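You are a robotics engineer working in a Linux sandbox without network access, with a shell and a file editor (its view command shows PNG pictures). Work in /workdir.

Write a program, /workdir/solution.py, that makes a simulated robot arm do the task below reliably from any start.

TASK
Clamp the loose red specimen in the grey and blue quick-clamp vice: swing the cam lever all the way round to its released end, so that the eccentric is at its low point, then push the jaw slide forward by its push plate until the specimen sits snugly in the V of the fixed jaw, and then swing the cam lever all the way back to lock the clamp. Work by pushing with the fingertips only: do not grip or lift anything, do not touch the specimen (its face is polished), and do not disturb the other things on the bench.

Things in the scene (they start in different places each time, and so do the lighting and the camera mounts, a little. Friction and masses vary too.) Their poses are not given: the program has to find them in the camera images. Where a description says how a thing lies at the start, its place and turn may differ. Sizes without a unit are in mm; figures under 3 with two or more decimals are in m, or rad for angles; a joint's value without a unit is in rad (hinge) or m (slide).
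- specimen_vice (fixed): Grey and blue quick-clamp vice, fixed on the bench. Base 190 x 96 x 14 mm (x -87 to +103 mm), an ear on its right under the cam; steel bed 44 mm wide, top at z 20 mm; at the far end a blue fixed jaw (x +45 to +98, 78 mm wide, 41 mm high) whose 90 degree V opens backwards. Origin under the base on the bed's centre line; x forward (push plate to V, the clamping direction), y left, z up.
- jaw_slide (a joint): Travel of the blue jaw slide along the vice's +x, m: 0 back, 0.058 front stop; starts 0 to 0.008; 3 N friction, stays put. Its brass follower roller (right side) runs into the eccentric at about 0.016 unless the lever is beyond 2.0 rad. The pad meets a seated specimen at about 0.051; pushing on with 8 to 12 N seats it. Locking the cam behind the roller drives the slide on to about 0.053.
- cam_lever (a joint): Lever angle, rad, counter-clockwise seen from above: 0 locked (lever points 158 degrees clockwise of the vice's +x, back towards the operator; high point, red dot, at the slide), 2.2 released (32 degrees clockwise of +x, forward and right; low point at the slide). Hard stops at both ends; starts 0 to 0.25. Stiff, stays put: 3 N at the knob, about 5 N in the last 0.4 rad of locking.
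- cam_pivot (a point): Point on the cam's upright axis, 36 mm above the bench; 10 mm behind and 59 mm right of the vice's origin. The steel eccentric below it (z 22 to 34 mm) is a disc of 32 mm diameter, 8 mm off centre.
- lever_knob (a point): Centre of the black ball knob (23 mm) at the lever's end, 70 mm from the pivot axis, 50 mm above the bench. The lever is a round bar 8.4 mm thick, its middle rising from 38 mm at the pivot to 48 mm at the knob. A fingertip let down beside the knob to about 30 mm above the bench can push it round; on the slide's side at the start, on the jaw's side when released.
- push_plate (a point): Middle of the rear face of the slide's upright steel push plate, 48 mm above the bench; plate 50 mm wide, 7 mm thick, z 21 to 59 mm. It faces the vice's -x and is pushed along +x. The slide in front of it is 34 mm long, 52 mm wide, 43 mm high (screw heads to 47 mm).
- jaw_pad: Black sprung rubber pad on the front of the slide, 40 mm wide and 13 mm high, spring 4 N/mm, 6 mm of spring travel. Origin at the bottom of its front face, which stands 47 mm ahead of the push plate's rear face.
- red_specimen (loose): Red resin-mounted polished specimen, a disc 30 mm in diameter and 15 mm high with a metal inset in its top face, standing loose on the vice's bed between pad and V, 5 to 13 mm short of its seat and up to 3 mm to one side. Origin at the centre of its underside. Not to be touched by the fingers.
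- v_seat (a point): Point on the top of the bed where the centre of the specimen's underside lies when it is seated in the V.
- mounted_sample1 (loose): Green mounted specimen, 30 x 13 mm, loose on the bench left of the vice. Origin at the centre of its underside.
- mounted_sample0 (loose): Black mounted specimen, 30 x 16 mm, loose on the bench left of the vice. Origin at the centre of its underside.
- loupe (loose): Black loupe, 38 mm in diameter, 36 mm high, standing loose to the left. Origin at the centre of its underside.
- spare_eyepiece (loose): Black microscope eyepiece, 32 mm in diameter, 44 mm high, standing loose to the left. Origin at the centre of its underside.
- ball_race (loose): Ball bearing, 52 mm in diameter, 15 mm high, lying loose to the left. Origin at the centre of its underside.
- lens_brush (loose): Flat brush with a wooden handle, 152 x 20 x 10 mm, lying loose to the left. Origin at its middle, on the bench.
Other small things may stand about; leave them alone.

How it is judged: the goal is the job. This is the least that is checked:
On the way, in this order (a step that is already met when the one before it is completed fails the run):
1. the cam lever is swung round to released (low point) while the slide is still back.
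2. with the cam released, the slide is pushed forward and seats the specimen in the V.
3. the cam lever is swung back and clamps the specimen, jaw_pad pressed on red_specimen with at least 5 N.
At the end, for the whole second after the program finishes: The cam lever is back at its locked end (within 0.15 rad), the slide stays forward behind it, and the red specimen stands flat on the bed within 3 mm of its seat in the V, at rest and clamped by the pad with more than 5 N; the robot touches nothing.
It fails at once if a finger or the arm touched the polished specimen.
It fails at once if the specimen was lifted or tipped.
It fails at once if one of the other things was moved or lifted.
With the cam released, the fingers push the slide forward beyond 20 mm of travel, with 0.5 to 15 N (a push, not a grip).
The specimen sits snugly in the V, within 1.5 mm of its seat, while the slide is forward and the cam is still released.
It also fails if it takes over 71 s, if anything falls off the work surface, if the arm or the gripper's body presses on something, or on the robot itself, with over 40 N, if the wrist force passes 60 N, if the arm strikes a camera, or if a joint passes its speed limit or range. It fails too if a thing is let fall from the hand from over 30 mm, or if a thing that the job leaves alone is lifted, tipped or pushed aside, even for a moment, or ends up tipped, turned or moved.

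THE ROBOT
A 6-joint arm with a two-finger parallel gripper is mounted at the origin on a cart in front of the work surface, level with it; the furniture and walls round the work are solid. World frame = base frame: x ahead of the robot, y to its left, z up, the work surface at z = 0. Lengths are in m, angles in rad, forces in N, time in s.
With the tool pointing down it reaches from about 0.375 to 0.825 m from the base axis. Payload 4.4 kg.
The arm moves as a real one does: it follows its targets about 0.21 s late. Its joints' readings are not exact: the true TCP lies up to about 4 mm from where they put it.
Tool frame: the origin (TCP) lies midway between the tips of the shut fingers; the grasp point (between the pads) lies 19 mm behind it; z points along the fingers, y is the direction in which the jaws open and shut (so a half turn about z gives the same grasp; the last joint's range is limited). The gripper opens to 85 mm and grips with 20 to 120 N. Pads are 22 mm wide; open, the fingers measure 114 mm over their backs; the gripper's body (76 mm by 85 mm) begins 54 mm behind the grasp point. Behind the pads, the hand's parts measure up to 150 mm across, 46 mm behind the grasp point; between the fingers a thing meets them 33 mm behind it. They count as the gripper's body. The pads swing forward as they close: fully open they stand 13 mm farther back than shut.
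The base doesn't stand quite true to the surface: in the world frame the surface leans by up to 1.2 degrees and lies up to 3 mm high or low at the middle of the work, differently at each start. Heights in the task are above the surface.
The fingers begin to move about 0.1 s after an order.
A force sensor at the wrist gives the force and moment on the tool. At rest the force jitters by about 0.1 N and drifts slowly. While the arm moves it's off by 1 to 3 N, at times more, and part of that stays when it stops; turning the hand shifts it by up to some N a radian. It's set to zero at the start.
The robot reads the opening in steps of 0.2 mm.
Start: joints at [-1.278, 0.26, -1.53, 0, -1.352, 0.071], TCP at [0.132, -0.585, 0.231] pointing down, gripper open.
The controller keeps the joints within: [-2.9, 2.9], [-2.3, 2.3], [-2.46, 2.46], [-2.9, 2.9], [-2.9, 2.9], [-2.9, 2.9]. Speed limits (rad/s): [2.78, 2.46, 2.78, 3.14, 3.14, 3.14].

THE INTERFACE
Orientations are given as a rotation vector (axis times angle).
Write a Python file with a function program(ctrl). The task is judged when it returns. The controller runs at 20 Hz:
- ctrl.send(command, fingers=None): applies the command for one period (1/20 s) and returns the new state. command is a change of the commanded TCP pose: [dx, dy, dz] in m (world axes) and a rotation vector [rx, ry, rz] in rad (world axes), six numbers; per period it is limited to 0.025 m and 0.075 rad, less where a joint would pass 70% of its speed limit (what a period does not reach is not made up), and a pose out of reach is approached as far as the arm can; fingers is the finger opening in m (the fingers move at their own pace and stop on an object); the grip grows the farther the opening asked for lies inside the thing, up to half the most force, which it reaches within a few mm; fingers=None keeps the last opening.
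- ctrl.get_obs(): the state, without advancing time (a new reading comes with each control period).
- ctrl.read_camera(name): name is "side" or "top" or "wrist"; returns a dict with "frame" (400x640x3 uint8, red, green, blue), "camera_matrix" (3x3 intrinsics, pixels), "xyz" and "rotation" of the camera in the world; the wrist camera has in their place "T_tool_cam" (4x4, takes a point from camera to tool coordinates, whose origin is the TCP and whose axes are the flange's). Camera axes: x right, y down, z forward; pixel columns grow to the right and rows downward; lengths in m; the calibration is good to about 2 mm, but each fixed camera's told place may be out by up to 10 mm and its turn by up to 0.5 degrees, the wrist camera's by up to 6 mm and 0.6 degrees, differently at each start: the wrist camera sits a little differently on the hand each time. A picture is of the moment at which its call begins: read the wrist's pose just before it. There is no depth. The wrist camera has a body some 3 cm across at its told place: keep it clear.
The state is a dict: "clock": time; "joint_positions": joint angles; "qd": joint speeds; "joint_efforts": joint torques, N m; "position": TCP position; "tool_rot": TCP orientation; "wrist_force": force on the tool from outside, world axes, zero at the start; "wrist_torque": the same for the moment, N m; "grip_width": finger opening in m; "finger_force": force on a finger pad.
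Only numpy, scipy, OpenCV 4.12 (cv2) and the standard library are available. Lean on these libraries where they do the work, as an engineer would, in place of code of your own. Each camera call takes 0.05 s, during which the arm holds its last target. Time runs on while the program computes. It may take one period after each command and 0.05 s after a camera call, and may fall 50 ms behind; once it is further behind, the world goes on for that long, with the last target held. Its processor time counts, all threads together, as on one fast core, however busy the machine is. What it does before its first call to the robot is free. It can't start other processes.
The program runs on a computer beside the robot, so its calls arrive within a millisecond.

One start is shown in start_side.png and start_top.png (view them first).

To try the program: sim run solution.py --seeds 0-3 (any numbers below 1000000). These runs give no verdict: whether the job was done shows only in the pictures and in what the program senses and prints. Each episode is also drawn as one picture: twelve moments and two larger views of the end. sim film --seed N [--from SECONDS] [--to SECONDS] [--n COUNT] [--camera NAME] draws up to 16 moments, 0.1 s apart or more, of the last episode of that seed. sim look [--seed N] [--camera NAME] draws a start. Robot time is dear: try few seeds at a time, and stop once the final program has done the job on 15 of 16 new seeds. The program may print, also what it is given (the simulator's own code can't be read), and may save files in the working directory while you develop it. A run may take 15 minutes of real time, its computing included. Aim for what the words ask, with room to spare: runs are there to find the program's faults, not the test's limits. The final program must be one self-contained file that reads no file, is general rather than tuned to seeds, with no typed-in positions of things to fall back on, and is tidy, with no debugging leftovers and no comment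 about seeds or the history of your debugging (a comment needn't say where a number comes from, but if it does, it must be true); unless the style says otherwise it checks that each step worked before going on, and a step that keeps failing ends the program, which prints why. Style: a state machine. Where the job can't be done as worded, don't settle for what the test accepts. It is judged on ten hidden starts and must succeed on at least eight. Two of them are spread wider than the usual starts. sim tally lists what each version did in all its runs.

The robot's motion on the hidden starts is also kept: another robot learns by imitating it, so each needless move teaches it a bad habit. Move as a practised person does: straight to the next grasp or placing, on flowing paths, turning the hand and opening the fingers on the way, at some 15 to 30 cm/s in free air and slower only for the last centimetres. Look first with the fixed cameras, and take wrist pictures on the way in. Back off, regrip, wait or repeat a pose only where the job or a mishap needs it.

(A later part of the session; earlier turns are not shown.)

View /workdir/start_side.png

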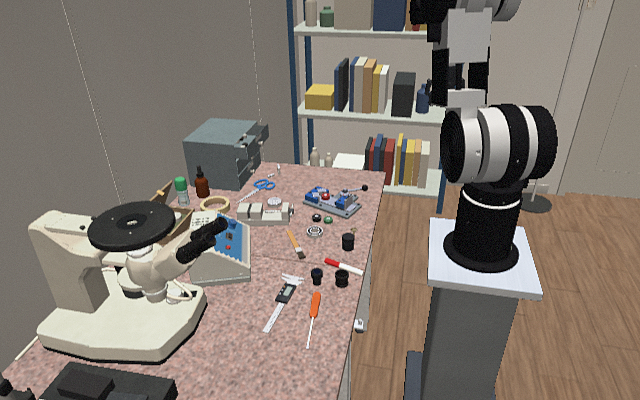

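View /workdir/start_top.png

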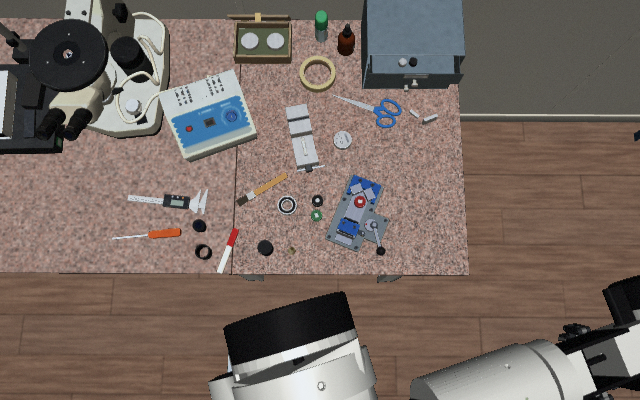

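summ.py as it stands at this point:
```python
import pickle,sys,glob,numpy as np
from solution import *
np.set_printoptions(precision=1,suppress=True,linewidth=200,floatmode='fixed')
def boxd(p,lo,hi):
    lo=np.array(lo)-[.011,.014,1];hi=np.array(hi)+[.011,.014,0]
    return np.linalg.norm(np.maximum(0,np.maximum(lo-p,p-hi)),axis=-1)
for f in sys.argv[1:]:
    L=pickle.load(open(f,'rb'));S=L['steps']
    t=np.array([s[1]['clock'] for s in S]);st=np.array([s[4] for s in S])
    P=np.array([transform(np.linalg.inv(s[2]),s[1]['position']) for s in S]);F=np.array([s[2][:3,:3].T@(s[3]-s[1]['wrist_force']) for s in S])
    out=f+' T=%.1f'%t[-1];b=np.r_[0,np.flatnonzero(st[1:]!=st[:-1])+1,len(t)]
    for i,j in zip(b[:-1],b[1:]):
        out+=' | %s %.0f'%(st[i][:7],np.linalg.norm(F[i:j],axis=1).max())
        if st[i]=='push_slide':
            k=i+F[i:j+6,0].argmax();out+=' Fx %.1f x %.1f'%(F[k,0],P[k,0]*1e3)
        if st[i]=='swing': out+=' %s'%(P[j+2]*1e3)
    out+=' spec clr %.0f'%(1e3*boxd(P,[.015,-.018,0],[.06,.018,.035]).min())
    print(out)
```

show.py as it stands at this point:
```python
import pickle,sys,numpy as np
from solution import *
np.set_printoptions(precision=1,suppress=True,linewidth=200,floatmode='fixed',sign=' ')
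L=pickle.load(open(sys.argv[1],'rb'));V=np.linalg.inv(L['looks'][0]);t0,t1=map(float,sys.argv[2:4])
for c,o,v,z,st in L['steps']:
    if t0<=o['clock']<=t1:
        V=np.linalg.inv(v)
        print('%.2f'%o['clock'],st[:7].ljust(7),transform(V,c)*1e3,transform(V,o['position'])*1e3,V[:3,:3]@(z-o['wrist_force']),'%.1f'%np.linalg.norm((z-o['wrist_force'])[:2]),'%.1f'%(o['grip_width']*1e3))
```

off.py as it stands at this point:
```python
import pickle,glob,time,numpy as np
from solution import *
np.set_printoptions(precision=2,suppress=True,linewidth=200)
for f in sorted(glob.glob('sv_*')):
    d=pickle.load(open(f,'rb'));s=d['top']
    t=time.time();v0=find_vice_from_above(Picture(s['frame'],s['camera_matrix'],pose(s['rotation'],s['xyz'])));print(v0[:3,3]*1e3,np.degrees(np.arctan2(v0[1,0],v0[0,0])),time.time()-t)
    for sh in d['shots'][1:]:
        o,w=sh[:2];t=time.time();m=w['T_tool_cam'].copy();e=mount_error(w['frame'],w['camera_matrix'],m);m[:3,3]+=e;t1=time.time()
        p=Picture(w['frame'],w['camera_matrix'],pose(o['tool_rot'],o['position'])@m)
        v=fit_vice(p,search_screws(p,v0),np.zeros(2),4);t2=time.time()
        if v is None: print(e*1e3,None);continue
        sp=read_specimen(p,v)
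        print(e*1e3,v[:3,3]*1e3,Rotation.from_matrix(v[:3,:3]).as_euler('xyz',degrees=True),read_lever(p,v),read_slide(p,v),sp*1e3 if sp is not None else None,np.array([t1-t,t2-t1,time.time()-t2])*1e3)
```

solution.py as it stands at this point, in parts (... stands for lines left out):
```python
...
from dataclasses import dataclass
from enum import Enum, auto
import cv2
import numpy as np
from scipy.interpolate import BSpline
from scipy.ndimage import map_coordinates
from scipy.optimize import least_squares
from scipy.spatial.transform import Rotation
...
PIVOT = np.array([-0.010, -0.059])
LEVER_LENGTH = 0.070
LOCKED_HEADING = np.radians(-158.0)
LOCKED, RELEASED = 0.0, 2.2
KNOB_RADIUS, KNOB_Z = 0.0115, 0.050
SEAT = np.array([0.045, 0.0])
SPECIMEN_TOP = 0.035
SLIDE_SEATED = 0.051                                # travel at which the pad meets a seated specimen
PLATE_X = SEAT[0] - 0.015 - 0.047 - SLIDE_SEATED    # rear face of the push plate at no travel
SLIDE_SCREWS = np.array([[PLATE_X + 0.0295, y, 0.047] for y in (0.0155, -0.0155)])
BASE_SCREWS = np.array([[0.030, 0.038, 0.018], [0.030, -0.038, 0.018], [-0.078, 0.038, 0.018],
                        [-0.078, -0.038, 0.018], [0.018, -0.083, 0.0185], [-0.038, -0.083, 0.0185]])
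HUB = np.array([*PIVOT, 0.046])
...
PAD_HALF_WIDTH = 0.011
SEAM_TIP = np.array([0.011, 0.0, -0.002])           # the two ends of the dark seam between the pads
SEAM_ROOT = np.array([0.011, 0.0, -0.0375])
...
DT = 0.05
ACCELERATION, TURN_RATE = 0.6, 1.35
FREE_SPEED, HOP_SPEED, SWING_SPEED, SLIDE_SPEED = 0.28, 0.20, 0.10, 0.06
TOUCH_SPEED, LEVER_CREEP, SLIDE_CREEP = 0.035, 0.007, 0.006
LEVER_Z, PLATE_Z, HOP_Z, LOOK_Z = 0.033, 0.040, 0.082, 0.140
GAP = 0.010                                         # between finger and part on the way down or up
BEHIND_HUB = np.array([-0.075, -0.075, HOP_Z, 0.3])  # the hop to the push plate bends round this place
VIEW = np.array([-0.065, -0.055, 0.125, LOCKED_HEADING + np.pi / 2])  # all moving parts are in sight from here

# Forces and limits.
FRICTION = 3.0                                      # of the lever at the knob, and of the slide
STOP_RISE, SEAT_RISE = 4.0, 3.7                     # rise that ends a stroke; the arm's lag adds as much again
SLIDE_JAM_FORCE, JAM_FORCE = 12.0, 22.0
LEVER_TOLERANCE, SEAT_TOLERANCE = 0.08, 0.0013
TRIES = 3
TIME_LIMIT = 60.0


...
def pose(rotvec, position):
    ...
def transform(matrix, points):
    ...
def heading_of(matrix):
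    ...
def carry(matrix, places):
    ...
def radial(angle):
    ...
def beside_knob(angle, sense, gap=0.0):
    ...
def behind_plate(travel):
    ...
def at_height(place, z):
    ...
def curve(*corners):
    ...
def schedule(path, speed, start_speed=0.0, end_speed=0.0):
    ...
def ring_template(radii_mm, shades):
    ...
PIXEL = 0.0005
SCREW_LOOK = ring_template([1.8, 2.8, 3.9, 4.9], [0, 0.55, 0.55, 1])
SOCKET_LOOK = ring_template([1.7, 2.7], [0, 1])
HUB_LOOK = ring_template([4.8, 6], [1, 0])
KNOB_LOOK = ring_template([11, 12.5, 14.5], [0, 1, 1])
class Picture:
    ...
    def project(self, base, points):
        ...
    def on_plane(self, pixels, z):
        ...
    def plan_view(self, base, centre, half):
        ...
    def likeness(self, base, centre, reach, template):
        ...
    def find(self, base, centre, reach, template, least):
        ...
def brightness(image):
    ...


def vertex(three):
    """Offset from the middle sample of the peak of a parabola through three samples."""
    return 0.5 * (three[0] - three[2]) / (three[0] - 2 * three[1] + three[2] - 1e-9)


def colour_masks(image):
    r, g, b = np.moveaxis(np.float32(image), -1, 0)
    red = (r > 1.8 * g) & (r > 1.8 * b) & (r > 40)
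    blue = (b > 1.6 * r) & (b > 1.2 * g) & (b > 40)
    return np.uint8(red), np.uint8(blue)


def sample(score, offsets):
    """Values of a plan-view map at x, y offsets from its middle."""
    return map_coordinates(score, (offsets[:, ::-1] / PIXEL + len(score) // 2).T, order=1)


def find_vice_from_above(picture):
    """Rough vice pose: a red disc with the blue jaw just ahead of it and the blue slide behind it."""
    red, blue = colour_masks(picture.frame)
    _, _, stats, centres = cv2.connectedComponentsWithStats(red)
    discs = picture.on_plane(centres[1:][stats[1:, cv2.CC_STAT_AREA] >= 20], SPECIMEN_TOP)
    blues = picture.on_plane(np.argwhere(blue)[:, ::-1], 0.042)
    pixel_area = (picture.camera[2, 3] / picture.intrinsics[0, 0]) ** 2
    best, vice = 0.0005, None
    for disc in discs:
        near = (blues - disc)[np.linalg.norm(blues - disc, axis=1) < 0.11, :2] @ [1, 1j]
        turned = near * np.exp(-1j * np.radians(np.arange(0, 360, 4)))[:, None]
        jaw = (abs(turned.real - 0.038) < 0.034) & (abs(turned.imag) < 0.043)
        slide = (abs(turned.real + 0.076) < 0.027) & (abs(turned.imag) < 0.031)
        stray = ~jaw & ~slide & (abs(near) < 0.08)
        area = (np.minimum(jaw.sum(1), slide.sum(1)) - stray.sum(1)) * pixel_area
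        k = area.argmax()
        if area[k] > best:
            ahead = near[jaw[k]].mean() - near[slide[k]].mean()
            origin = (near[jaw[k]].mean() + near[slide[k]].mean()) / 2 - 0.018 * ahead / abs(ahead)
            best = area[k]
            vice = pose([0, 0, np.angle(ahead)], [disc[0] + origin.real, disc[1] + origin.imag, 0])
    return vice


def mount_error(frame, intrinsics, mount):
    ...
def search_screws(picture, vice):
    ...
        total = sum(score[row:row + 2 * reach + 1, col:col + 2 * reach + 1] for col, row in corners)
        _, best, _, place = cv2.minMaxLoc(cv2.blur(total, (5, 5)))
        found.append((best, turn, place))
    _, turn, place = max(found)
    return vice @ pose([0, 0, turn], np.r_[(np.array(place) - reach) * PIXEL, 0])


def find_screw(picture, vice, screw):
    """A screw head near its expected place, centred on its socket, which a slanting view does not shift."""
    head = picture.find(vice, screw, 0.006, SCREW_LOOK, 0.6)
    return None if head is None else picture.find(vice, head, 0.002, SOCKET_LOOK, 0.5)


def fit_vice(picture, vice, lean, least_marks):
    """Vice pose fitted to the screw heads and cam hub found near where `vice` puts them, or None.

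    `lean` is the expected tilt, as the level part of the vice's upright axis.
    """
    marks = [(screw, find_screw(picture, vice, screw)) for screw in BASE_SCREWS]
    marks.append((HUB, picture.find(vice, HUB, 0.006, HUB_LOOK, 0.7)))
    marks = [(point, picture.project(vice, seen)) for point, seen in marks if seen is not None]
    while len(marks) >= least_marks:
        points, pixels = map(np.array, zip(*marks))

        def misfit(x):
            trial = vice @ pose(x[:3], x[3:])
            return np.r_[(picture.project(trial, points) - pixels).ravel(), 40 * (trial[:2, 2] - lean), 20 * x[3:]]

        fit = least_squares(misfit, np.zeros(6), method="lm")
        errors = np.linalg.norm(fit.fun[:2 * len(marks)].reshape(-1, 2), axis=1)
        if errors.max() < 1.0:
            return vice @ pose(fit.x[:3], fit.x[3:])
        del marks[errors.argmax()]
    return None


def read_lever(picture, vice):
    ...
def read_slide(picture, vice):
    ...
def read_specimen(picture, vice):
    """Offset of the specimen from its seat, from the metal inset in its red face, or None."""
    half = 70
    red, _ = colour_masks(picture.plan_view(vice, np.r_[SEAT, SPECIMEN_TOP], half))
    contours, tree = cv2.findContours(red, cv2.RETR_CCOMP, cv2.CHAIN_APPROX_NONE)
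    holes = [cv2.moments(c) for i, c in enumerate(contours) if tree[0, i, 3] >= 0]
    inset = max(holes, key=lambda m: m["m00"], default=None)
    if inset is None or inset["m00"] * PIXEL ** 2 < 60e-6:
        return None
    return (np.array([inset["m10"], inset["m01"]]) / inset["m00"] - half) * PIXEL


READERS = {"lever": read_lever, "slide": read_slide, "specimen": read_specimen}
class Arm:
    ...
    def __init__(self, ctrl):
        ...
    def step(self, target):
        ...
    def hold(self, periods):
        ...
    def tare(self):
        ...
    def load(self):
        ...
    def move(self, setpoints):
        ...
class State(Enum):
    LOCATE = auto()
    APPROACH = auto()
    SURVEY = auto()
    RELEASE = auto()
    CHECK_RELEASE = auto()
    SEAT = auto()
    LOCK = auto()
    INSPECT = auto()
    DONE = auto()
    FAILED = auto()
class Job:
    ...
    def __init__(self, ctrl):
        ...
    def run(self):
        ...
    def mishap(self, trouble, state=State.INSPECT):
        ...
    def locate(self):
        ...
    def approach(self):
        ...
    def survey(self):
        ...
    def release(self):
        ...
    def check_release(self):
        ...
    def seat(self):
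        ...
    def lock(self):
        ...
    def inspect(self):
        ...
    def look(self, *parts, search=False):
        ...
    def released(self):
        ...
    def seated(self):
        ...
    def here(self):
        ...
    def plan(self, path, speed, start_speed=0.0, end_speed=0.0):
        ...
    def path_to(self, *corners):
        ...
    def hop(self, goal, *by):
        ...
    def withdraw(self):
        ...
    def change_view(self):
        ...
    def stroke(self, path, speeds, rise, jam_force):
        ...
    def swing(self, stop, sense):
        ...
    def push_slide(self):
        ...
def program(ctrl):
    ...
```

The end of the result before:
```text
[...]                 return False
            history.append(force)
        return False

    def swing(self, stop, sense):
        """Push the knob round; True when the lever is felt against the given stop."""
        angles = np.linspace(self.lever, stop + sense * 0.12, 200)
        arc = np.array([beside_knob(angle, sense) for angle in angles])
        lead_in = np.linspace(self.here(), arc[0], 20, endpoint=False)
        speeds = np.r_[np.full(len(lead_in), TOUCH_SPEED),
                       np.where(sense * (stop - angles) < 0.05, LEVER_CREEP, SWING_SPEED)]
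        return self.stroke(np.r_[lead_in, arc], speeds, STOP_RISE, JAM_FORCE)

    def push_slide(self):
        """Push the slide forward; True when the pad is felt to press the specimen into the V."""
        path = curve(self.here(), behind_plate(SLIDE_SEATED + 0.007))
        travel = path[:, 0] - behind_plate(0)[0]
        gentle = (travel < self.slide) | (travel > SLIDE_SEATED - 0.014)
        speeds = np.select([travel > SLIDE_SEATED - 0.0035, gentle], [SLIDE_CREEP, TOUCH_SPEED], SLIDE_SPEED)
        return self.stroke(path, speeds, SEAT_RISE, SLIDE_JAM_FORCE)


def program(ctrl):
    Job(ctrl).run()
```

```bash
cd /workdir; sed -i "s/rise that ends a stroke; the arm's lag adds as much again/rise that ends a stroke; the arm's lag adds some more/" solution.py; sim run solution.py --seeds 2000-2007
```

```text
seed 2000: ran (19.35 s)
  peaks (forces smoothed over 0.04 s; joint_speed as a share of its limit): {'wrist_N': 16.85, 'joint_speed': 0.46}
  printed:
    Check failed: the specimen could not be seen.
    Check failed: the lever is short of locked.
    Clamped: lever at -0.00 rad, slide at 52.5 mm, specimen 0.3 mm from its seat.
seed 2001: ran (17.2 s)
  peaks (forces smoothed over 0.04 s; joint_speed as a share of its limit): {'wrist_N': 20.5, 'joint_speed': 0.46}
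  printed:
    Clamped: lever at -0.00 rad, slide at 52.5 mm, specimen 0.4 mm from its seat.
seed 2002: ran (17.35 s)
  peaks (forces smoothed over 0.04 s; joint_speed as a share of its limit): {'wrist_N': 18.42, 'joint_speed': 0.47}
  printed:
    Clamped: lever at -0.00 rad, slide at 52.5 mm, specimen 0.5 mm from its seat.
seed 2003: ran (17.0 s)
  peaks (forces smoothed over 0.04 s; joint_speed as a share of its limit): {'wrist_N': 17.37, 'joint_speed': 0.43}
  printed:
    Clamped: lever at -0.00 rad, slide at 52.5 mm, specimen 0.5 mm from its seat.
seed 2004: ran (17.0 s)
  peaks (forces smoothed over 0.04 s; joint_speed as a share of its limit): {'wrist_N': 24.2, 'joint_speed': 0.43}
  printed:
    Clamped: lever at -0.00 rad, slide at 52.5 mm, specimen 0.2 mm from its seat.
seed 2005: ran (17.0 s)
  peaks (forces smoothed over 0.04 s; joint_speed as a share of its limit): {'wrist_N': 18.56, 'joint_speed': 0.43}
  printed:
    Clamped: lever at -0.00 rad, slide at 52.5 mm, specimen 0.3 mm from its seat.
seed 2006: ran (18.05 s)
  peaks (forces smoothed over 0.04 s; joint_speed as a share of its limit): {'wrist_N': 19.63, 'joint_speed': 0.46}
  printed:
    Check failed: the wrist camera does not show the vice clearly.
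    Clamped: lever at -0.00 rad, slide at 52.5 mm, specimen 0.6 mm from its seat.
seed 2007: ran (17.0 s)
  peaks (forces smoothed over 0.04 s; joint_speed as a share of its limit): {'wrist_N': 21.67, 'joint_speed': 0.43}
  printed:
    Clamped: lever at -0.00 rad, slide at 53.0 mm, specimen 0.5 mm from its seat.
seed 2000 drawn, picture: /workdir/pics/film_22_2000.png
seed 2001 drawn, picture: /workdir/pics/film_22_2001.png
seed 2002 drawn, picture: /workdir/pics/film_22_2002.png
seed 2003 drawn, picture: /workdir/pics/film_22_2003.png
seed 2004 drawn, picture: /workdir/pics/film_22_2004.png
seed 2005 drawn, picture: /workdir/pics/film_22_2005.png
seed 2006 drawn, picture: /workdir/pics/film_22_2006.png
seed 2007 drawn, picture: /workdir/pics/film_22_2007.png
8 run
```

```bash
cd /workdir; rm -f log_*; cat solution.py tail.py > dev.py; sim run dev.py --seeds 2000,2006,2004 | grep -v drawn; python3 summ.py log_*
cat > diag.py <<'E'
import pickle,sys,glob,numpy as np,cv2
from solution import *
np.set_printoptions(precision=2,suppress=True,linewidth=200)
ims=[]
for f in sorted(glob.glob('log_*.pkl')):
    L=pickle.load(open(f,'rb'));sh=L['shots'][1:];print(f)
    es=[mount_error(s[2]['frame'],s[2]['camera_matrix'],s[2]['T_tool_cam']) for s in sh];e=[x for x in es if x is not None][0]
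    for k,(n,o,d,_) in enumerate(sh):
        m=d['T_tool_cam'].copy();m[:3,3]+=e
        p=Picture(d['frame'],d['camera_matrix'],pose(o['tool_rot'],o['position'])@m);v=L['looks'][-1]
        v=fit_vice(p,v,v[:2,2],3)
        if v is None: print(k,'nofit');v=L['looks'][-1]
        sl=sum(p.likeness(v,s+[x,0,0],.002,SCREW_LOOK).max() for s in SLIDE_SCREWS for x in [read_slide(p,v) or .0525])/2
        kn=p.likeness(v,np.r_[PIVOT+.07*radial(read_lever(p,v) or 0),.05],.001,KNOB_LOOK).max()
        print(k,None if es[k] is None else es[k]*1e3,np.array([p.likeness(v,q,.003,SCREW_LOOK).max() for q in BASE_SCREWS]),[int(find_screw(p,v,q) is not None) for q in BASE_SCREWS],'hub %.2f slide %.2f knob %.2f'%(p.likeness(v,HUB,.003,HUB_LOOK).max(),sl,kn),read_slide(p,v),read_specimen(p,v))
        if k in (0,2): ims.append(d['frame'][...,::-1])
cv2.imwrite('t.png',np.vstack([np.hstack(ims[i:i+2]) for i in range(0,len(ims),2)]))
E
python3 diag.py
```

View /workdir/t.png

```text
seed 2000: ran (19.35 s)
  peaks (forces smoothed over 0.04 s; joint_speed as a share of its limit): {'wrist_N': 16.85, 'joint_speed': 0.46}
  printed:
      look t=2.30 ('lever', 'slide') True [ 525.8 -133.7    7. ] [-0.77 -0.12 -7.09] lev 0.16 sl 1.0 sp None mount [1.7 0.4 1.1]
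      look t=7.20 ('lever',) True [ 527.6 -132.3    7.6] [-0.93 -0.28 -7.3 ] lev 2.2 sl 1.0 sp None mount [1.7 0.4 1.1]
      look t=10.05 ('slide', 'specimen') False [ 526.5 -132.7    7.3] [-1.02 -0.17 -7.15] lev 2.2 sl 52.5 sp None mount [1.7 0.4 1.1]
    Check failed: the specimen could not be seen.
      look t=11.60 ('lever', 'slide', 'specimen') True [ 526.1 -133.6    7.9] [-0.77 -0.53 -7.46] lev 2.204 sl 50.5 sp [-0.47 -0.16] mount [1.7 0.4 1.1]
    Check failed: the lever is short of locked.
      look t=18.00 ('lever', 'slide', 'specimen') True [ 525.4 -133.8    7.3] [-1.04 -0.25 -7.17] lev -0.004 sl 52.5 sp [0.27 0.13] mount [1.7 0.4 1.1]
    Clamped: lever at -0.00 rad, slide at 52.5 mm, specimen 0.3 mm from its seat.
    log_73435.pkl
seed 2006: ran (18.05 s)
  peaks (forces smoothed over 0.04 s; joint_speed as a share of its limit): {'wrist_N': 19.63, 'joint_speed': 0.46}
  printed:
      look t=2.20 ('lever', 'slide') False [ 521.3 -151.7    0. ] [  0.     0.   -11.67] lev None sl None sp None mount [2.5 2.6 2. ]
    Check failed: the wrist camera does not show the vice clearly.
      look t=2.90 ('lever', 'slide') True [ 511.4 -148.5    1.6] [  0.18  -0.6  -11.65] lev 0.212 sl 1.5 sp None mount [2.5 2.6 2. ]
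      look t=7.75 ('lever',) True [ 510.6 -149.     0.8] [  0.25  -0.43 -11.79] lev 2.2 sl 1.5 sp None mount [2.5 2.6 2. ]
      look t=10.75 ('slide', 'specimen') True [ 5.104e+02 -1.491e+02  2.000e-01] [  0.39  -0.39 -11.83] lev 2.2 sl 52.5 sp [0.04 0.17] mount [2.5 2.6 2. ]
      look t=16.70 ('lever', 'slide', 'specimen') True [ 511.4 -148.7    1. ] [  0.31  -0.69 -11.56] lev -0.004 sl 52.5 sp [0.51 0.31] mount [2.5 2.6 2. ]
    Clamped: lever at -0.00 rad, slide at 52.5 mm, specimen 0.6 mm from its seat.
    log_57715.pkl
seed 2004: ran (17.0 s)
  peaks (forces smoothed over 0.04 s; joint_speed as a share of its limit): {'wrist_N': 24.2, 'joint_speed': 0.43}
  printed:
      look t=2.00 ('lever', 'slide') True [ 588.3 -305.2    2.4] [ 0.11 -0.14 -1.92] lev 0.124 sl -0.5 sp None mount [-1.3  1.1 -0.6]
      look t=6.55 ('lever',) True [ 586.4 -306.2    2.1] [ 0.31  0.01 -1.97] lev 2.2 sl -0.5 sp None mount [-1.3  1.1 -0.6]
      look t=9.85 ('slide', 'specimen') True [ 586.3 -305.9    1.3] [ 0.32  0.1  -2.  ] lev 2.2 sl 52.5 sp [ 0.08 -0.01] mount [-1.3  1.1 -0.6]
      look t=15.65 ('lever', 'slide', 'specimen') True [ 588.1 -305.2    2.2] [ 0.29 -0.07 -1.86] lev -0.004 sl 52.5 sp [ 0.24 -0.02] mount [-1.3  1.1 -0.6]
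    Clamped: lever at -0.00 rad, slide at 52.5 mm, specimen 0.2 mm from its seat.
    log_34170.pkl
3 run
log_34170.pkl T=15.7 | approac 3 | release 2 | swing 12 [  37.7 -116.5   33.9] | check_r 16 | seat 4 | push_sl 10 Fx 9.7 x -24.6 | lock 14 | swing 21 [ -68.3 -107.0   32.9] | inspect 24 spec clr 29
log_57715.pkl T=16.7 | approac 3 | look 2 | release 2 | swing 13 [  38.4 -116.0   33.8] | check_r 18 | seat 3 | push_sl 10 Fx 9.5 x -26.2 | lock 13 | swing 15 [ -68.1 -106.3   33.4] | inspect 20 spec clr 31
log_73435.pkl T=18.0 | approac 3 | release 3 | swing 12 [  39.8 -113.7   33.5] | check_r 16 | seat 2 | push_sl 9 Fx 10.3 x -27.0 | inspect 12 | lock 3 | swing 12 [ -68.0 -105.0   33.4] | inspect 17 spec clr 31
log_34170.pkl
0 [-1.35  1.09 -0.62] [0.75 0.79 0.81 0.87 0.93 0.95] [1, 1, 1, 1, 1, 1] hub 0.86 slide 0.89 knob 0.95 -0.0005000000000000061 [-0.01 -0.  ]
1 [-1.37  1.4  -0.58] [0.79 0.92 0.65 0.83 0.49 0.94] [1, 1, 0, 1, 0, 1] hub 0.93 slide 0.90 knob 0.94 0.0009999999999999913 [-0.01 -0.  ]
2 [-1.37  1.4  -0.58] [0.86 0.93 0.27 0.04 0.84 0.85] [1, 1, 0, 0, 1, 1] hub 0.83 slide 0.95 knob 0.87 0.05249999999999991 [ 0. -0.]
3 [-1.34  1.1  -0.61] [0.44 0.8  0.4  0.87 0.93 0.96] [0, 1, 0, 1, 1, 1] hub 0.87 slide 0.87 knob 0.94 0.05249999999999991 [ 0. -0.]
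log_57715.pkl
0 [2.5  2.61 1.95] [0.76 0.82 0.35 0.85 0.92 0.89] [1, 1, 0, 1, 1, 1] hub 0.87 slide 0.90 knob 0.96 0.001499999999999991 [-0.01  0.  ]
1 [2.5  2.61 1.95] [0.78 0.82 0.81 0.85 0.9  0.86] [1, 1, 1, 1, 1, 1] hub 0.92 slide 0.91 knob 0.95 0.001499999999999991 [-0.01  0.  ]
2 [2.51 2.61 1.96] [0.78 0.75 0.61 0.81 0.62 0.94] [1, 0, 0, 1, 1, 1] hub 0.93 slide 0.89 knob 0.95 0.0024999999999999883 [-0.01  0.  ]
3 [2.5  2.61 1.95] [0.82 0.83 0.44 0.38 0.86 0.91] [1, 1, 0, 0, 1, 1] hub 0.83 slide 0.92 knob 0.86 0.05249999999999991 [0. 0.]
4 [2.55 2.31 1.93] [0.63 0.83 0.28 0.85 0.92 0.9 ] [1, 1, 0, 1, 1, 1] hub 0.82 slide 0.88 knob 0.94 0.050999999999999907 [-0.  0.]
log_73435.pkl
0 [1.68 0.36 1.06] [0.74 0.8  0.81 0.86 0.91 0.92] [1, 1, 1, 1, 1, 1] hub 0.86 slide 0.89 knob 0.93 0.0009999999999999913 [-0.01 -0.  ]
1 [1.69 0.37 1.07] [0.78 0.86 0.57 0.81 0.66 0.92] [1, 1, 0, 1, 1, 1] hub 0.92 slide 0.90 knob 0.94 0.0019999999999999896 None
2 [1.67 0.36 1.06] [0.84 0.89 0.16 0.46 0.86 0.89] [1, 1, 0, 0, 1, 1] hub 0.82 slide 0.93 knob 0.88 0.05249999999999991 None
3 [1.68 0.37 1.07] [0.77 0.83 0.36 0.84 0.93 0.93] [1, 1, 0, 1, 1, 1] hub 0.92 slide 0.89 knob 0.92 0.050499999999999906 [-0. -0.]
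4 [1.68 0.36 1.06] [0.57 0.8  0.24 0.84 0.93 0.94] [0, 1, 0, 1, 1, 1] hub 0.88 slide 0.87 knob 0.94 0.05299999999999991 [0. 0.]
```

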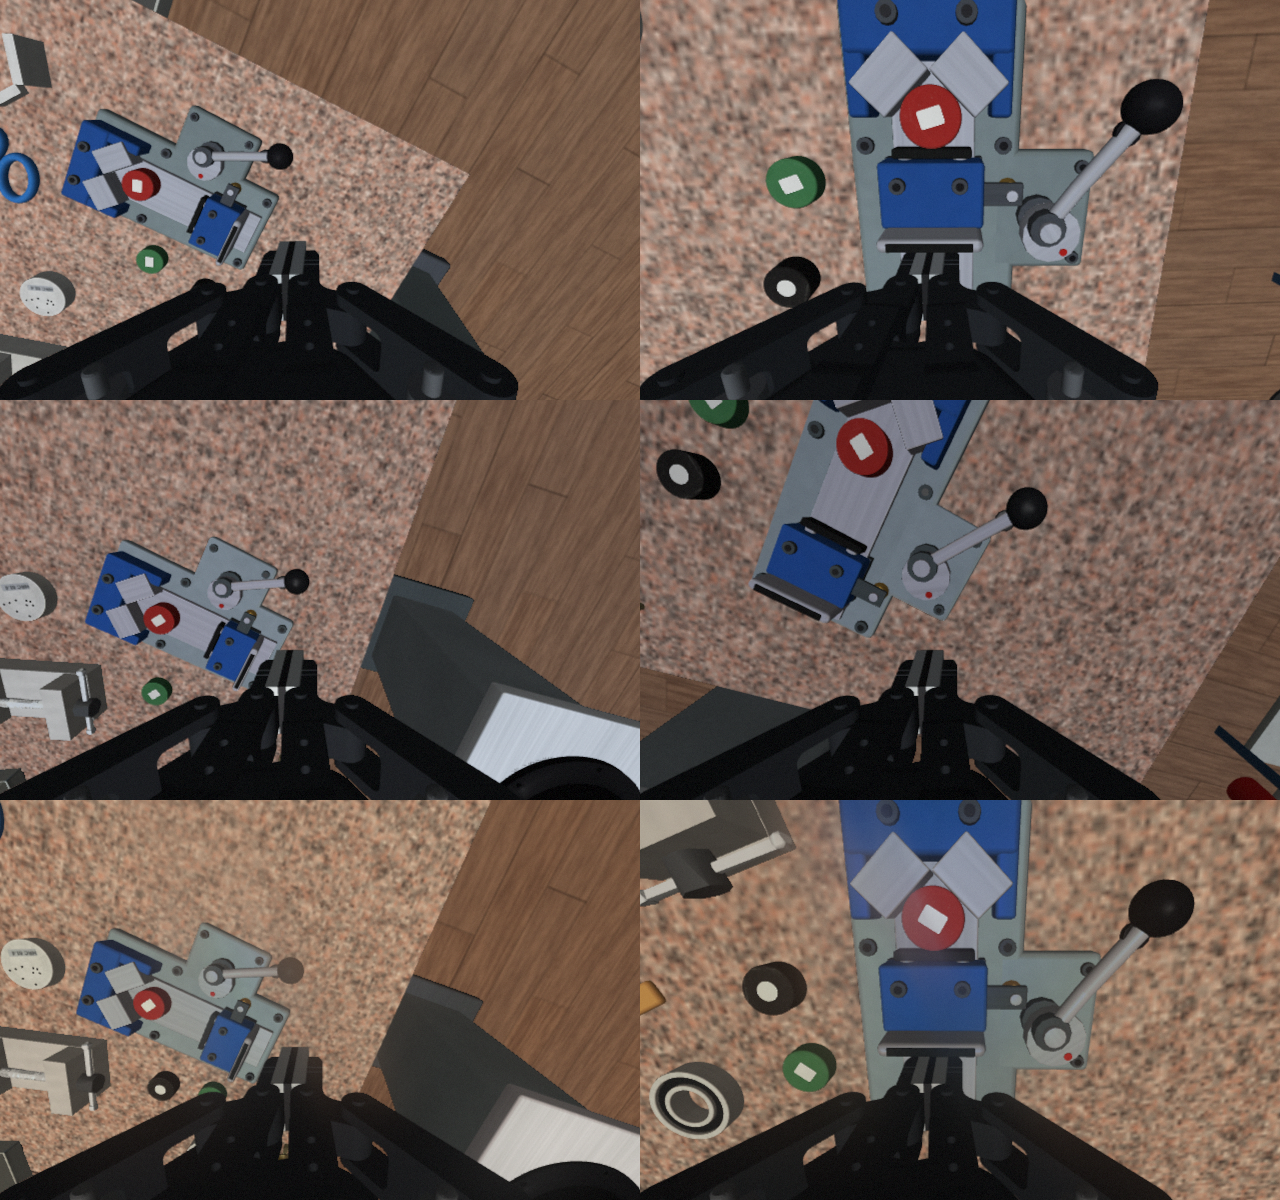

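```bash
cd /workdir; python3 show.py log_34170.pkl 13.4 14.9; python3 - <<'E'
import pickle,numpy as np
from solution import *
np.set_printoptions(precision=2,suppress=True,linewidth=200)
L=pickle.load(open('log_57715.pkl','rb'));n,o,d,v0=L['shots'][1]
m=d['T_tool_cam'].copy();m[:3,3]+=mount_error(d['frame'],d['camera_matrix'],m)
p=Picture(d['frame'],d['camera_matrix'],pose(o['tool_rot'],o['position'])@m)
v=search_screws(p,v0);print(v[:3,3]*1e3,np.degrees(heading_of(v)))
for s in BASE_SCREWS:
    q=find_screw(p,v,s);print(None if q is None else (q-s)*1e3,p.likeness(v,s,.006,SCREW_LOOK).max())
print((p.find(v,HUB,.006,HUB_LOOK,.7)-HUB)*1e3)
E
```

```text
13.40 swing   [ -49.2 -121.2   33.0] [ -29.7 -130.1   30.5] [-4.4  0.6  2.4] 4.4 -0.0
13.45 swing   [ -53.3 -118.4   33.0] [ -34.3 -128.6   30.6] [-3.5  0.7  3.9] 3.5 0.0
13.50 swing   [ -57.2 -115.4   33.0] [ -38.8 -126.8   30.7] [-3.5 -1.2  2.2] 3.7 0.0
13.55 swing   [ -60.6 -112.3   33.0] [ -43.2 -124.7   30.8] [-3.8  1.0  2.0] 4.0 0.0
13.60 swing   [ -62.9 -110.0   33.0] [ -47.5 -122.4   30.9] [-3.8  1.7  3.6] 4.2 0.0
13.65 swing   [ -64.1 -108.8   33.0] [ -51.5 -119.8   31.0] [-2.9  2.0  2.1] 3.5 0.0
13.70 swing   [ -64.5 -108.3   33.0] [ -55.3 -117.3   31.2] [-4.1  0.0  3.1] 4.1 0.0
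13.75 swing   [ -64.7 -108.1   33.0] [ -58.6 -115.2   31.6] [-4.1 -0.6  1.1] 4.1 0.0
13.80 swing   [ -65.0 -107.8   33.0] [ -61.2 -113.5   32.2] [-3.8  0.2  1.9] 3.8 0.0
13.85 swing   [ -65.2 -107.6   33.0] [ -62.9 -112.4   32.7] [-4.3  2.6  2.4] 5.0 0.0
13.90 swing   [ -65.4 -107.3   33.0] [ -63.9 -111.8   33.1] [-3.8  3.3  2.3] 5.0 0.0
13.95 swing   [ -65.7 -107.0   33.0] [ -64.4 -111.4   33.2] [-5.5  2.1  2.1] 5.8 0.0
14.00 swing   [ -65.9 -106.8   33.0] [ -64.9 -111.1   32.9] [-5.7  1.5  0.1] 5.9 0.0
14.05 swing   [ -66.1 -106.5   33.0] [ -65.4 -110.8   32.6] [-4.9  2.1 -2.9] 5.4 0.0
14.10 swing   [ -66.3 -106.2   33.0] [ -66.0 -110.4   32.2] [-4.7  2.7 -3.2] 5.4 0.0
14.15 swing   [ -66.6 -106.0   33.0] [ -66.6 -110.0   31.9] [-4.5  2.6 -3.0] 5.2 0.0
14.20 swing   [ -66.8 -105.7   33.0] [ -67.2 -109.6   31.8] [-5.0  2.0 -1.8] 5.4 0.0
14.25 swing   [ -67.0 -105.4   33.0] [ -67.5 -109.0   31.9] [-4.5  2.6 -0.8] 5.2 0.0
14.30 swing   [ -67.2 -105.2   33.0] [ -67.8 -108.3   32.2] [-1.7  4.3  1.5] 4.6 -0.0
14.35 swing   [ -67.4 -104.9   33.0] [ -68.0 -107.5   32.5] [ 0.3  8.1  4.1] 8.0 -0.0
14.40 swing   [ -67.7 -104.6   33.0] [ -68.0 -107.2   32.7] [  2.4  14.7   8.2] 14.8 -0.0
14.45 swing   [ -67.9 -104.4   33.0] [ -68.1 -107.1   32.8] [  1.4  17.7  11.0] 17.6 -0.0
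14.50 inspect [ -66.4 -106.2   33.0] [ -68.2 -107.0   32.9] [  0.3  19.2  12.5] 19.1 -0.0
14.55 inspect [ -64.3 -108.9   33.0] [ -68.3 -107.0   32.9] [-0.3 20.3 12.6] 20.2 -0.0
14.60 inspect [ -62.8 -110.8   33.0] [ -68.3 -107.0   32.9] [-0.3 20.5 12.7] 20.5 -0.0
14.65 inspect [ -61.9 -111.9   33.9] [ -68.3 -107.0   32.9] [  0.3  20.4  12.6] 20.3 -0.0
14.70 inspect [ -61.3 -112.7   36.7] [ -68.0 -107.1   33.0] [  2.7  15.9  10.5] 16.1 -0.0
14.75 inspect [ -60.9 -113.3   41.0] [ -66.8 -107.7   33.5] [-0.9 -0.9  0.4] 1.3 -0.0
14.80 inspect [ -60.6 -113.6   46.7] [ -65.3 -108.7   34.6] [-0.8 -0.6  0.8] 1.0 -0.0
14.85 inspect [ -60.5 -113.8   53.8] [ -64.3 -109.3   36.4] [-0.6 -0.5  0.9] 0.8 0.0
14.90 inspect [ -60.5 -113.5   60.8] [ -63.1 -110.1   39.1] [ 0.4  0.4  0.9] 0.6 0.0
[ 511.11 -149.04    0.  ] -11.672309355605814
[1.2 2.2 0. ] 0.7466732
[0.95 1.46 0.  ] 0.8095294
None 0.40686494
[0.29 0.59 0.  ] 0.85221976
[-1.5  -0.73  0.  ] 0.9174679
[-0.45 -1.41  0.  ] 0.88892466
[0.2  0.89 0.  ]
```

```bash
cd /workdir; cat > d2.py <<'E'
import pickle,numpy as np,solution
from solution import *
np.set_printoptions(precision=2,suppress=True,linewidth=200)
L=pickle.load(open('log_57715.pkl','rb'));n,o,d,v0=L['shots'][1]
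m=d['T_tool_cam'].copy();m[:3,3]+=mount_error(d['frame'],d['camera_matrix'],m)
p=Picture(d['frame'],d['camera_matrix'],pose(o['tool_rot'],o['position'])@m)
v=search_screws(p,v0)
ls=solution.least_squares
def f(*a,**k):
    r=ls(*a,**k);print(r.x*1e3,r.fun,r.status,r.nfev);return r
solution.least_squares=f
print(fit_vice(p,v,np.zeros(2),5))
import cv2
cv2.imwrite('t.png',cv2.resize(p.plan_view(L['looks'][-1],np.array([-.02,-.03,.018]),170),None,fx=3,fy=3)[...,::-1])
E
python3 d2.py
```

View /workdir/t.png

```text
[11.8  -5.5  -4.08 -0.25 -0.51  3.53] [ 0.13 -0.2   0.72 -0.65  0.74  0.46 -1.72 -0.2  -0.58  1.28  0.74 -0.63 -0.31 -0.42 -0.   -0.01  0.07] 2 5
[ 1.29 -9.43  1.78 -0.3  -1.11  4.62] [ 0.11  0.07 -0.01 -0.58  0.86  0.12 -1.    0.88  0.09 -0.45 -0.38  0.03 -0.01 -0.02  0.09] 2 4
None
```

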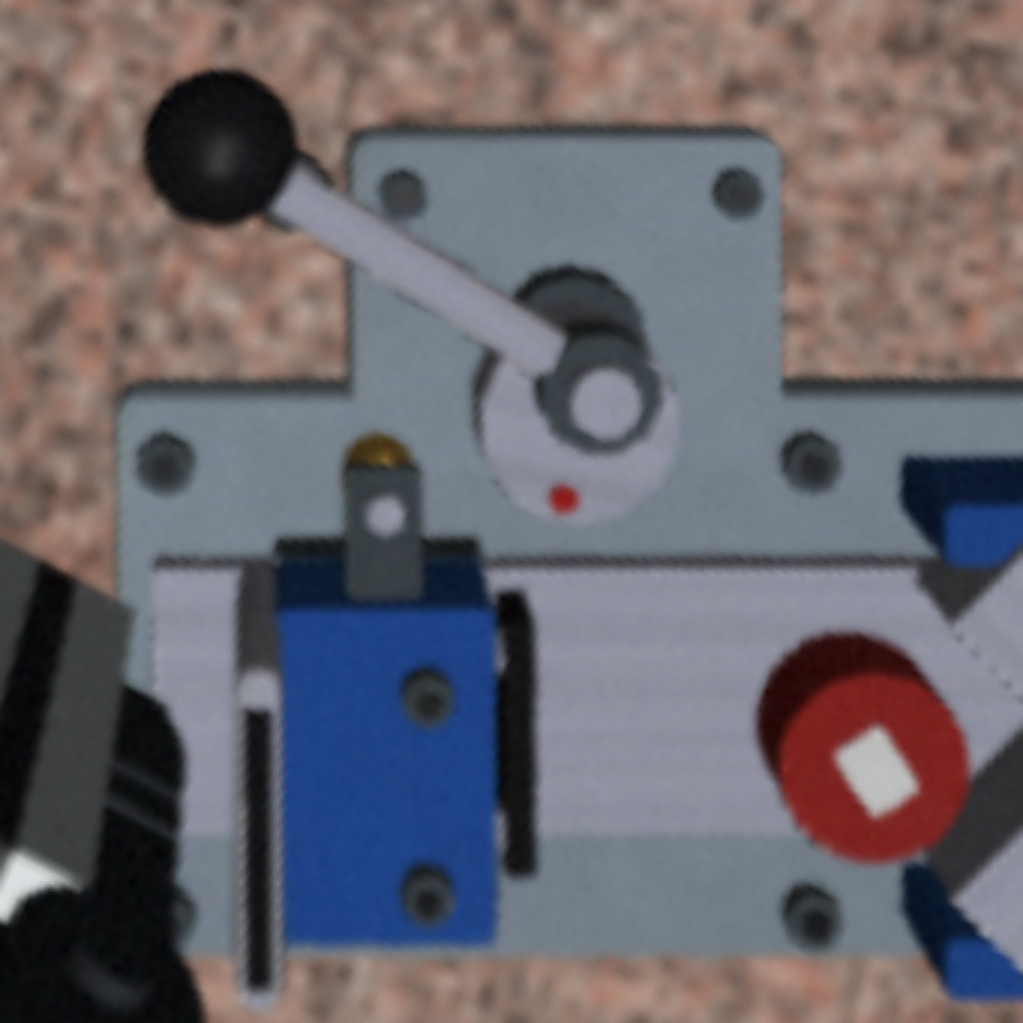

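```bash
cd /workdir; python3 - <<'E'
s=open('solution.py').read()
def rep(a,b):
    global s
    assert s.count(a)==1,(s.count(a),a)
    s=s.replace(a,b)
def between(a,b,new):
    global s
    i=s.index(a);j=s.index(b,i);s=s[:i]+new+s[j:]
between("def find_screw","def fit_vice",'''def find_screw(picture, vice, screw):
    """A screw head near its expected place; one seen aslant, which fits less well, is centred on its socket."""
    head = picture.find(vice, screw, 0.006, SCREW_LOOK, 0.86)
    if head is not None:
        return head
    head = picture.find(vice, screw, 0.006, SCREW_LOOK, 0.6)
    return None if head is None else picture.find(vice, head, 0.002, SOCKET_LOOK, 0.5)


''')
rep("errors.max() < 1.0","errors.max() < 1.5")
between("def colour_masks","def sample",'''def red_and_blue(image):
    """How far red, and blue, stand above the other colours; haze dims these less than it does ratios."""
    r, g, b = cv2.split(np.float32(image))
    return r - np.maximum(g, b), b - (r + g) / 2


''')
between("def find_vice_from_above","    _, _, stats",'''def find_vice_from_above(picture):
    """Rough vice pose: a red disc with the blue jaw just ahead of it and the blue slide behind it."""
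    redness, blueness = red_and_blue(picture.frame)
    redness = cv2.blur(redness, (3, 3))
    red, blue = np.uint8(redness - cv2.blur(redness, (21, 21)) > 20), blueness > 30
''')
rep('''    red, _ = colour_masks(picture.plan_view(vice, np.r_[SEAT, SPECIMEN_TOP], half))
''','''    redness, _ = red_and_blue(picture.plan_view(vice, np.r_[SEAT, SPECIMEN_TOP], half))
    red = np.uint8(redness > max(0.45 * np.percentile(redness, 95), 15))
''')
open('solution.py','w').write(s)
E
cat > haze.py <<'E'
import cv2,numpy as np,glob,pickle,time
from solution import *
np.set_printoptions(precision=2,suppress=True,linewidth=200)
rng=np.random.default_rng(0);Y,X=np.mgrid[:400,:640]
def haze(im,c,a,r=35):
    w=(a*np.exp(-((X-c[0])**2+(Y-c[1])**2)/(2*r*r)))[...,None];return np.uint8(im*(1-w)+w*np.array([160,150,140]))
K=np.array([[511.728,0,321.5],[0,511.728,201.6],[0,0,1]]);C=pose([-2.106,2.134,-0.2],[.238,-.057,1.347])
import importlib.util
for a in (0,.3,.45,.55):
    bad=0;E=[]
    for f in open('looks.txt').read().split():
        im=cv2.imread(f)[...,::-1].copy();p=Picture(im,K,C);t=time.time();v=find_vice_from_above(p);dt=time.time()-t
        if a==0: E.append([*v[:2,3],np.degrees(heading_of(v))]);continue
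        w=find_vice_from_above(Picture(haze(im,p.project(v,[rng.uniform(-.06,.08),0,.03]),a),K,C))
        if w is None: bad+=1
        else: E.append([np.linalg.norm(w[:3,3]-v[:3,3])*1e3,abs(np.degrees(heading_of(w)-heading_of(v)))])
    print(a,bad,np.array(E)[:8].tolist() if a==0 else np.max(E,0),dt)
for f in sorted(glob.glob('log_*.pkl')):
    L=pickle.load(open(f,'rb'));sh=L['shots'][1:];s=L['shots'][0][2]
    v0=find_vice_from_above(Picture(s['frame'],s['camera_matrix'],pose(s['rotation'],s['xyz'])));print(f,v0[:3,3]*1e3,np.degrees(heading_of(v0)))
    e=mount_error(sh[0][2]['frame'],sh[0][2]['camera_matrix'],sh[0][2]['T_tool_cam'])
    for k,(n,o,d,_) in enumerate(sh):
        m=d['T_tool_cam'].copy();m[:3,3]+=e
        def run(fr):
            p=Picture(fr,d['camera_matrix'],pose(o['tool_rot'],o['position'])@m);v=L['looks'][-1]
            if k==0 and mount_error(fr,d['camera_matrix'],d['T_tool_cam']) is None: return None
            v=fit_vice(p,search_screws(p,v0),np.zeros(2),5) if k==0 else fit_vice(p,v,v[:2,2],3)
            if v is None: return None
            r=read_lever(p,v),read_slide(p,v),read_specimen(p,v)
            if any(x is None for x in r): return None
            return np.r_[v[:3,3]*1e3,np.degrees(heading_of(v)),r[0],r[1]*1e3,r[2]*1e3]
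        r=run(d['frame']);H=[run(haze(d['frame'],rng.uniform([100,50],[400,280]),.45,45)) for _ in range(15)]
        G=[h for h in H if h is not None]
        print(k,r,'hazy fails',15-len(G),np.abs(np.array(G)-r).max(0) if r is not None and G else None)
E
OMP_NUM_THREADS=1 python3 haze.py; python3 off.py
```

```text
0 0 [[0.5204698357192691, -0.20646695189907108, 13.181062637774115], [0.52201855311563, -0.19060939001589522, -1.223259683608423], [0.4795920104400277, -0.17523812882478923, -12.49358579271816], [0.4868649264651671, -0.26931530557344885, 4.5070472941077115], [0.5643486336990489, -0.28746692243769034, -24.57049600807092], [0.6034294840543497, -0.2565950814461491, -4.970804558623889], [0.548070602645478, -0.2264807143871495, -8.258202195689691], [0.4708245937912753, -0.2871223451209933, -5.756829998689638]] 0.028375864028930664
0.3 0 [1.78 0.57] 0.023618221282958984
0.45 0 [142.05 148.15] 0.022376060485839844
0.55 8 [144.   156.71] 0.025269269943237305
log_34170.pkl [ 588.23 -302.05    0.  ] -1.2099947341585688
0 [ 588.19 -305.29    2.47   -1.98    0.12   -0.5    -8.32   -2.29] hazy fails 0 [0.04 0.09 0.2  0.01 0.   0.5  0.04 0.07]
1 [ 586.35 -306.1     1.77   -1.97    2.2     0.5    -8.63   -2.52] hazy fails 0 [0.04 0.02 0.08 0.02 0.   0.5  0.05 0.07]
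2 [ 586.33 -305.74    1.22   -1.8     2.19   52.5     0.     -0.27] hazy fails 0 [0.08 0.29 0.81 0.13 0.   0.5  0.1  0.33]
3 [ 588.11 -305.37    1.44   -1.88   -0.01   53.      0.57    0.41] hazy fails 0 [0.05 0.07 0.13 0.02 0.   0.5  0.06 0.1 ]
log_57715.pkl [ 521.26 -151.48    0.  ] -11.724891564095923
0 [ 511.33 -148.85    2.5   -11.81    0.21    1.5   -10.58    3.21] hazy fails 1 [0.09 0.07 0.18 0.02 0.   0.   0.04 0.05]
1 [ 511.4  -148.35    1.39  -11.82    0.22    1.5   -10.67    3.05] hazy fails 0 [0.7  0.94 2.04 0.09 0.   0.5  0.17 0.39]
2 [ 510.65 -148.92    0.53  -11.72    2.2     2.5   -10.58    2.9 ] hazy fails 0 [0.01 0.03 0.06 0.02 0.   0.   0.06 0.04]
3 [ 510.48 -149.11    0.12  -11.8     2.2    52.5     0.15    0.17] hazy fails 0 [0.22 0.3  0.19 0.07 0.01 0.   0.06 0.09]
4 [ 512.62 -149.64    2.52  -12.76    0.01   51.5    -1.18    0.89] hazy fails 0 [0.08 0.06 0.15 0.01 0.01 0.   0.05 0.06]
log_73435.pkl [ 528.6  -127.29    0.  ] -8.134937184624032
0 [ 525.64 -133.88    7.09   -7.22    0.16    1.     -7.59   -0.87] hazy fails 2 [0.03 0.1  0.11 0.03 0.   0.   0.07 0.07]
1 [ 527.64 -132.27    7.3    -7.21    2.2     2.     -7.93   -1.18] hazy fails 0 [0.15 0.1  0.31 0.06 0.01 0.   0.11 0.12]
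2 [ 526.6  -132.7     7.2    -7.11    2.19   52.5     0.      0.03] hazy fails 0 [0.08 0.05 0.16 0.04 0.   0.   0.08 0.14]
3 [ 525.94 -133.87    8.32   -7.53    2.21   50.5    -0.51    0.12] hazy fails 0 [0.13 0.17 0.42 0.04 0.   0.   0.08 0.12]
4 [ 525.34 -134.      7.03   -7.29   -0.     52.5     0.38    0.68] hazy fails 0 [0.08 0.11 0.41 0.05 0.   0.   0.12 0.15]
[ 510.75 -198.      0.  ] -22.82138098515605 0.031382083892822266
[ 4.27 -3.16  2.42] [ 507.21 -193.25    4.6 ] [  0.97   0.05 -22.38] 0.1320000000000002 0.005499999999999984 [-6.4   2.58] [ 4.91 26.29  7.7 ]
[ 4.27 -3.16  2.42] [ 507.03 -194.07    4.36] [  1.39   0.07 -22.41] 0.1320000000000002 0.005499999999999984 [-6.3   2.75] [ 4.24 26.38  7.15]
[ 4.28 -3.16  2.42] [ 507.2  -195.41    5.42] [  1.11  -0.25 -22.53] 0.1320000000000002 0.004999999999999984 [-6.27  3.09] [ 4.35 29.26  6.84]
[ 4.28 -3.16  2.42] [ 506.68 -193.99    2.88] [  1.46   0.29 -22.42] 0.1320000000000002 0.005499999999999984 [-6.11  2.65] [ 4.23 27.87  6.74]
[ 4.28 -3.16  2.42] [ 506.3  -194.41    5.65] [  0.74   0.32 -22.33] None 0.007499999999999981 [-6.59  2.32] [ 4.28 29.72  7.55]
[ 4.28 -3.16  2.42] [ 505.26 -194.14    2.22] [  0.56   0.37 -22.36] None 0.005499999999999984 [-5.93  1.9 ] [ 4.18 22.99  6.57]
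[ 451.57 -231.81    0.  ] 7.5331337964142255 0.028478384017944336
[2.89 2.91 2.27] [ 458.52 -244.42    1.86] [0.16 0.72 7.11] 0.14800000000000021 0.005999999999999983 [-10.06  -0.03] [ 4.51 23.75  6.98]
[2.9  2.91 2.27] [ 458.55 -244.8     2.75] [0.57 0.81 7.03] 0.14800000000000021 0.005999999999999983 [-10.34  -0.03] [ 4.33 28.4   6.9 ]
[2.89 2.91 2.27] [ 458.88 -244.68    3.61] [0.45 0.53 6.94] 0.14800000000000021 0.005499999999999984 [-10.21  -0.05] [ 4.15 27.68  6.94]
[2.9  2.91 2.27] [ 458.42 -244.66    1.25] [0.8  0.99 7.03] 0.15600000000000022 0.005499999999999984 None [ 4.25 22.36  6.82]
[2.91 2.91 2.28] [ 459.1  -245.04    3.43] [0.01 0.79 6.93] None 0.007499999999999981 [-10.9   -0.39] [ 4.16 25.95  7.99]
[2.9  2.91 2.27] [ 458.84 -245.      2.39] [0.39 0.75 7.06] None 0.005999999999999983 [-10.26  -0.64] [ 4.12 25.78  6.71]
```

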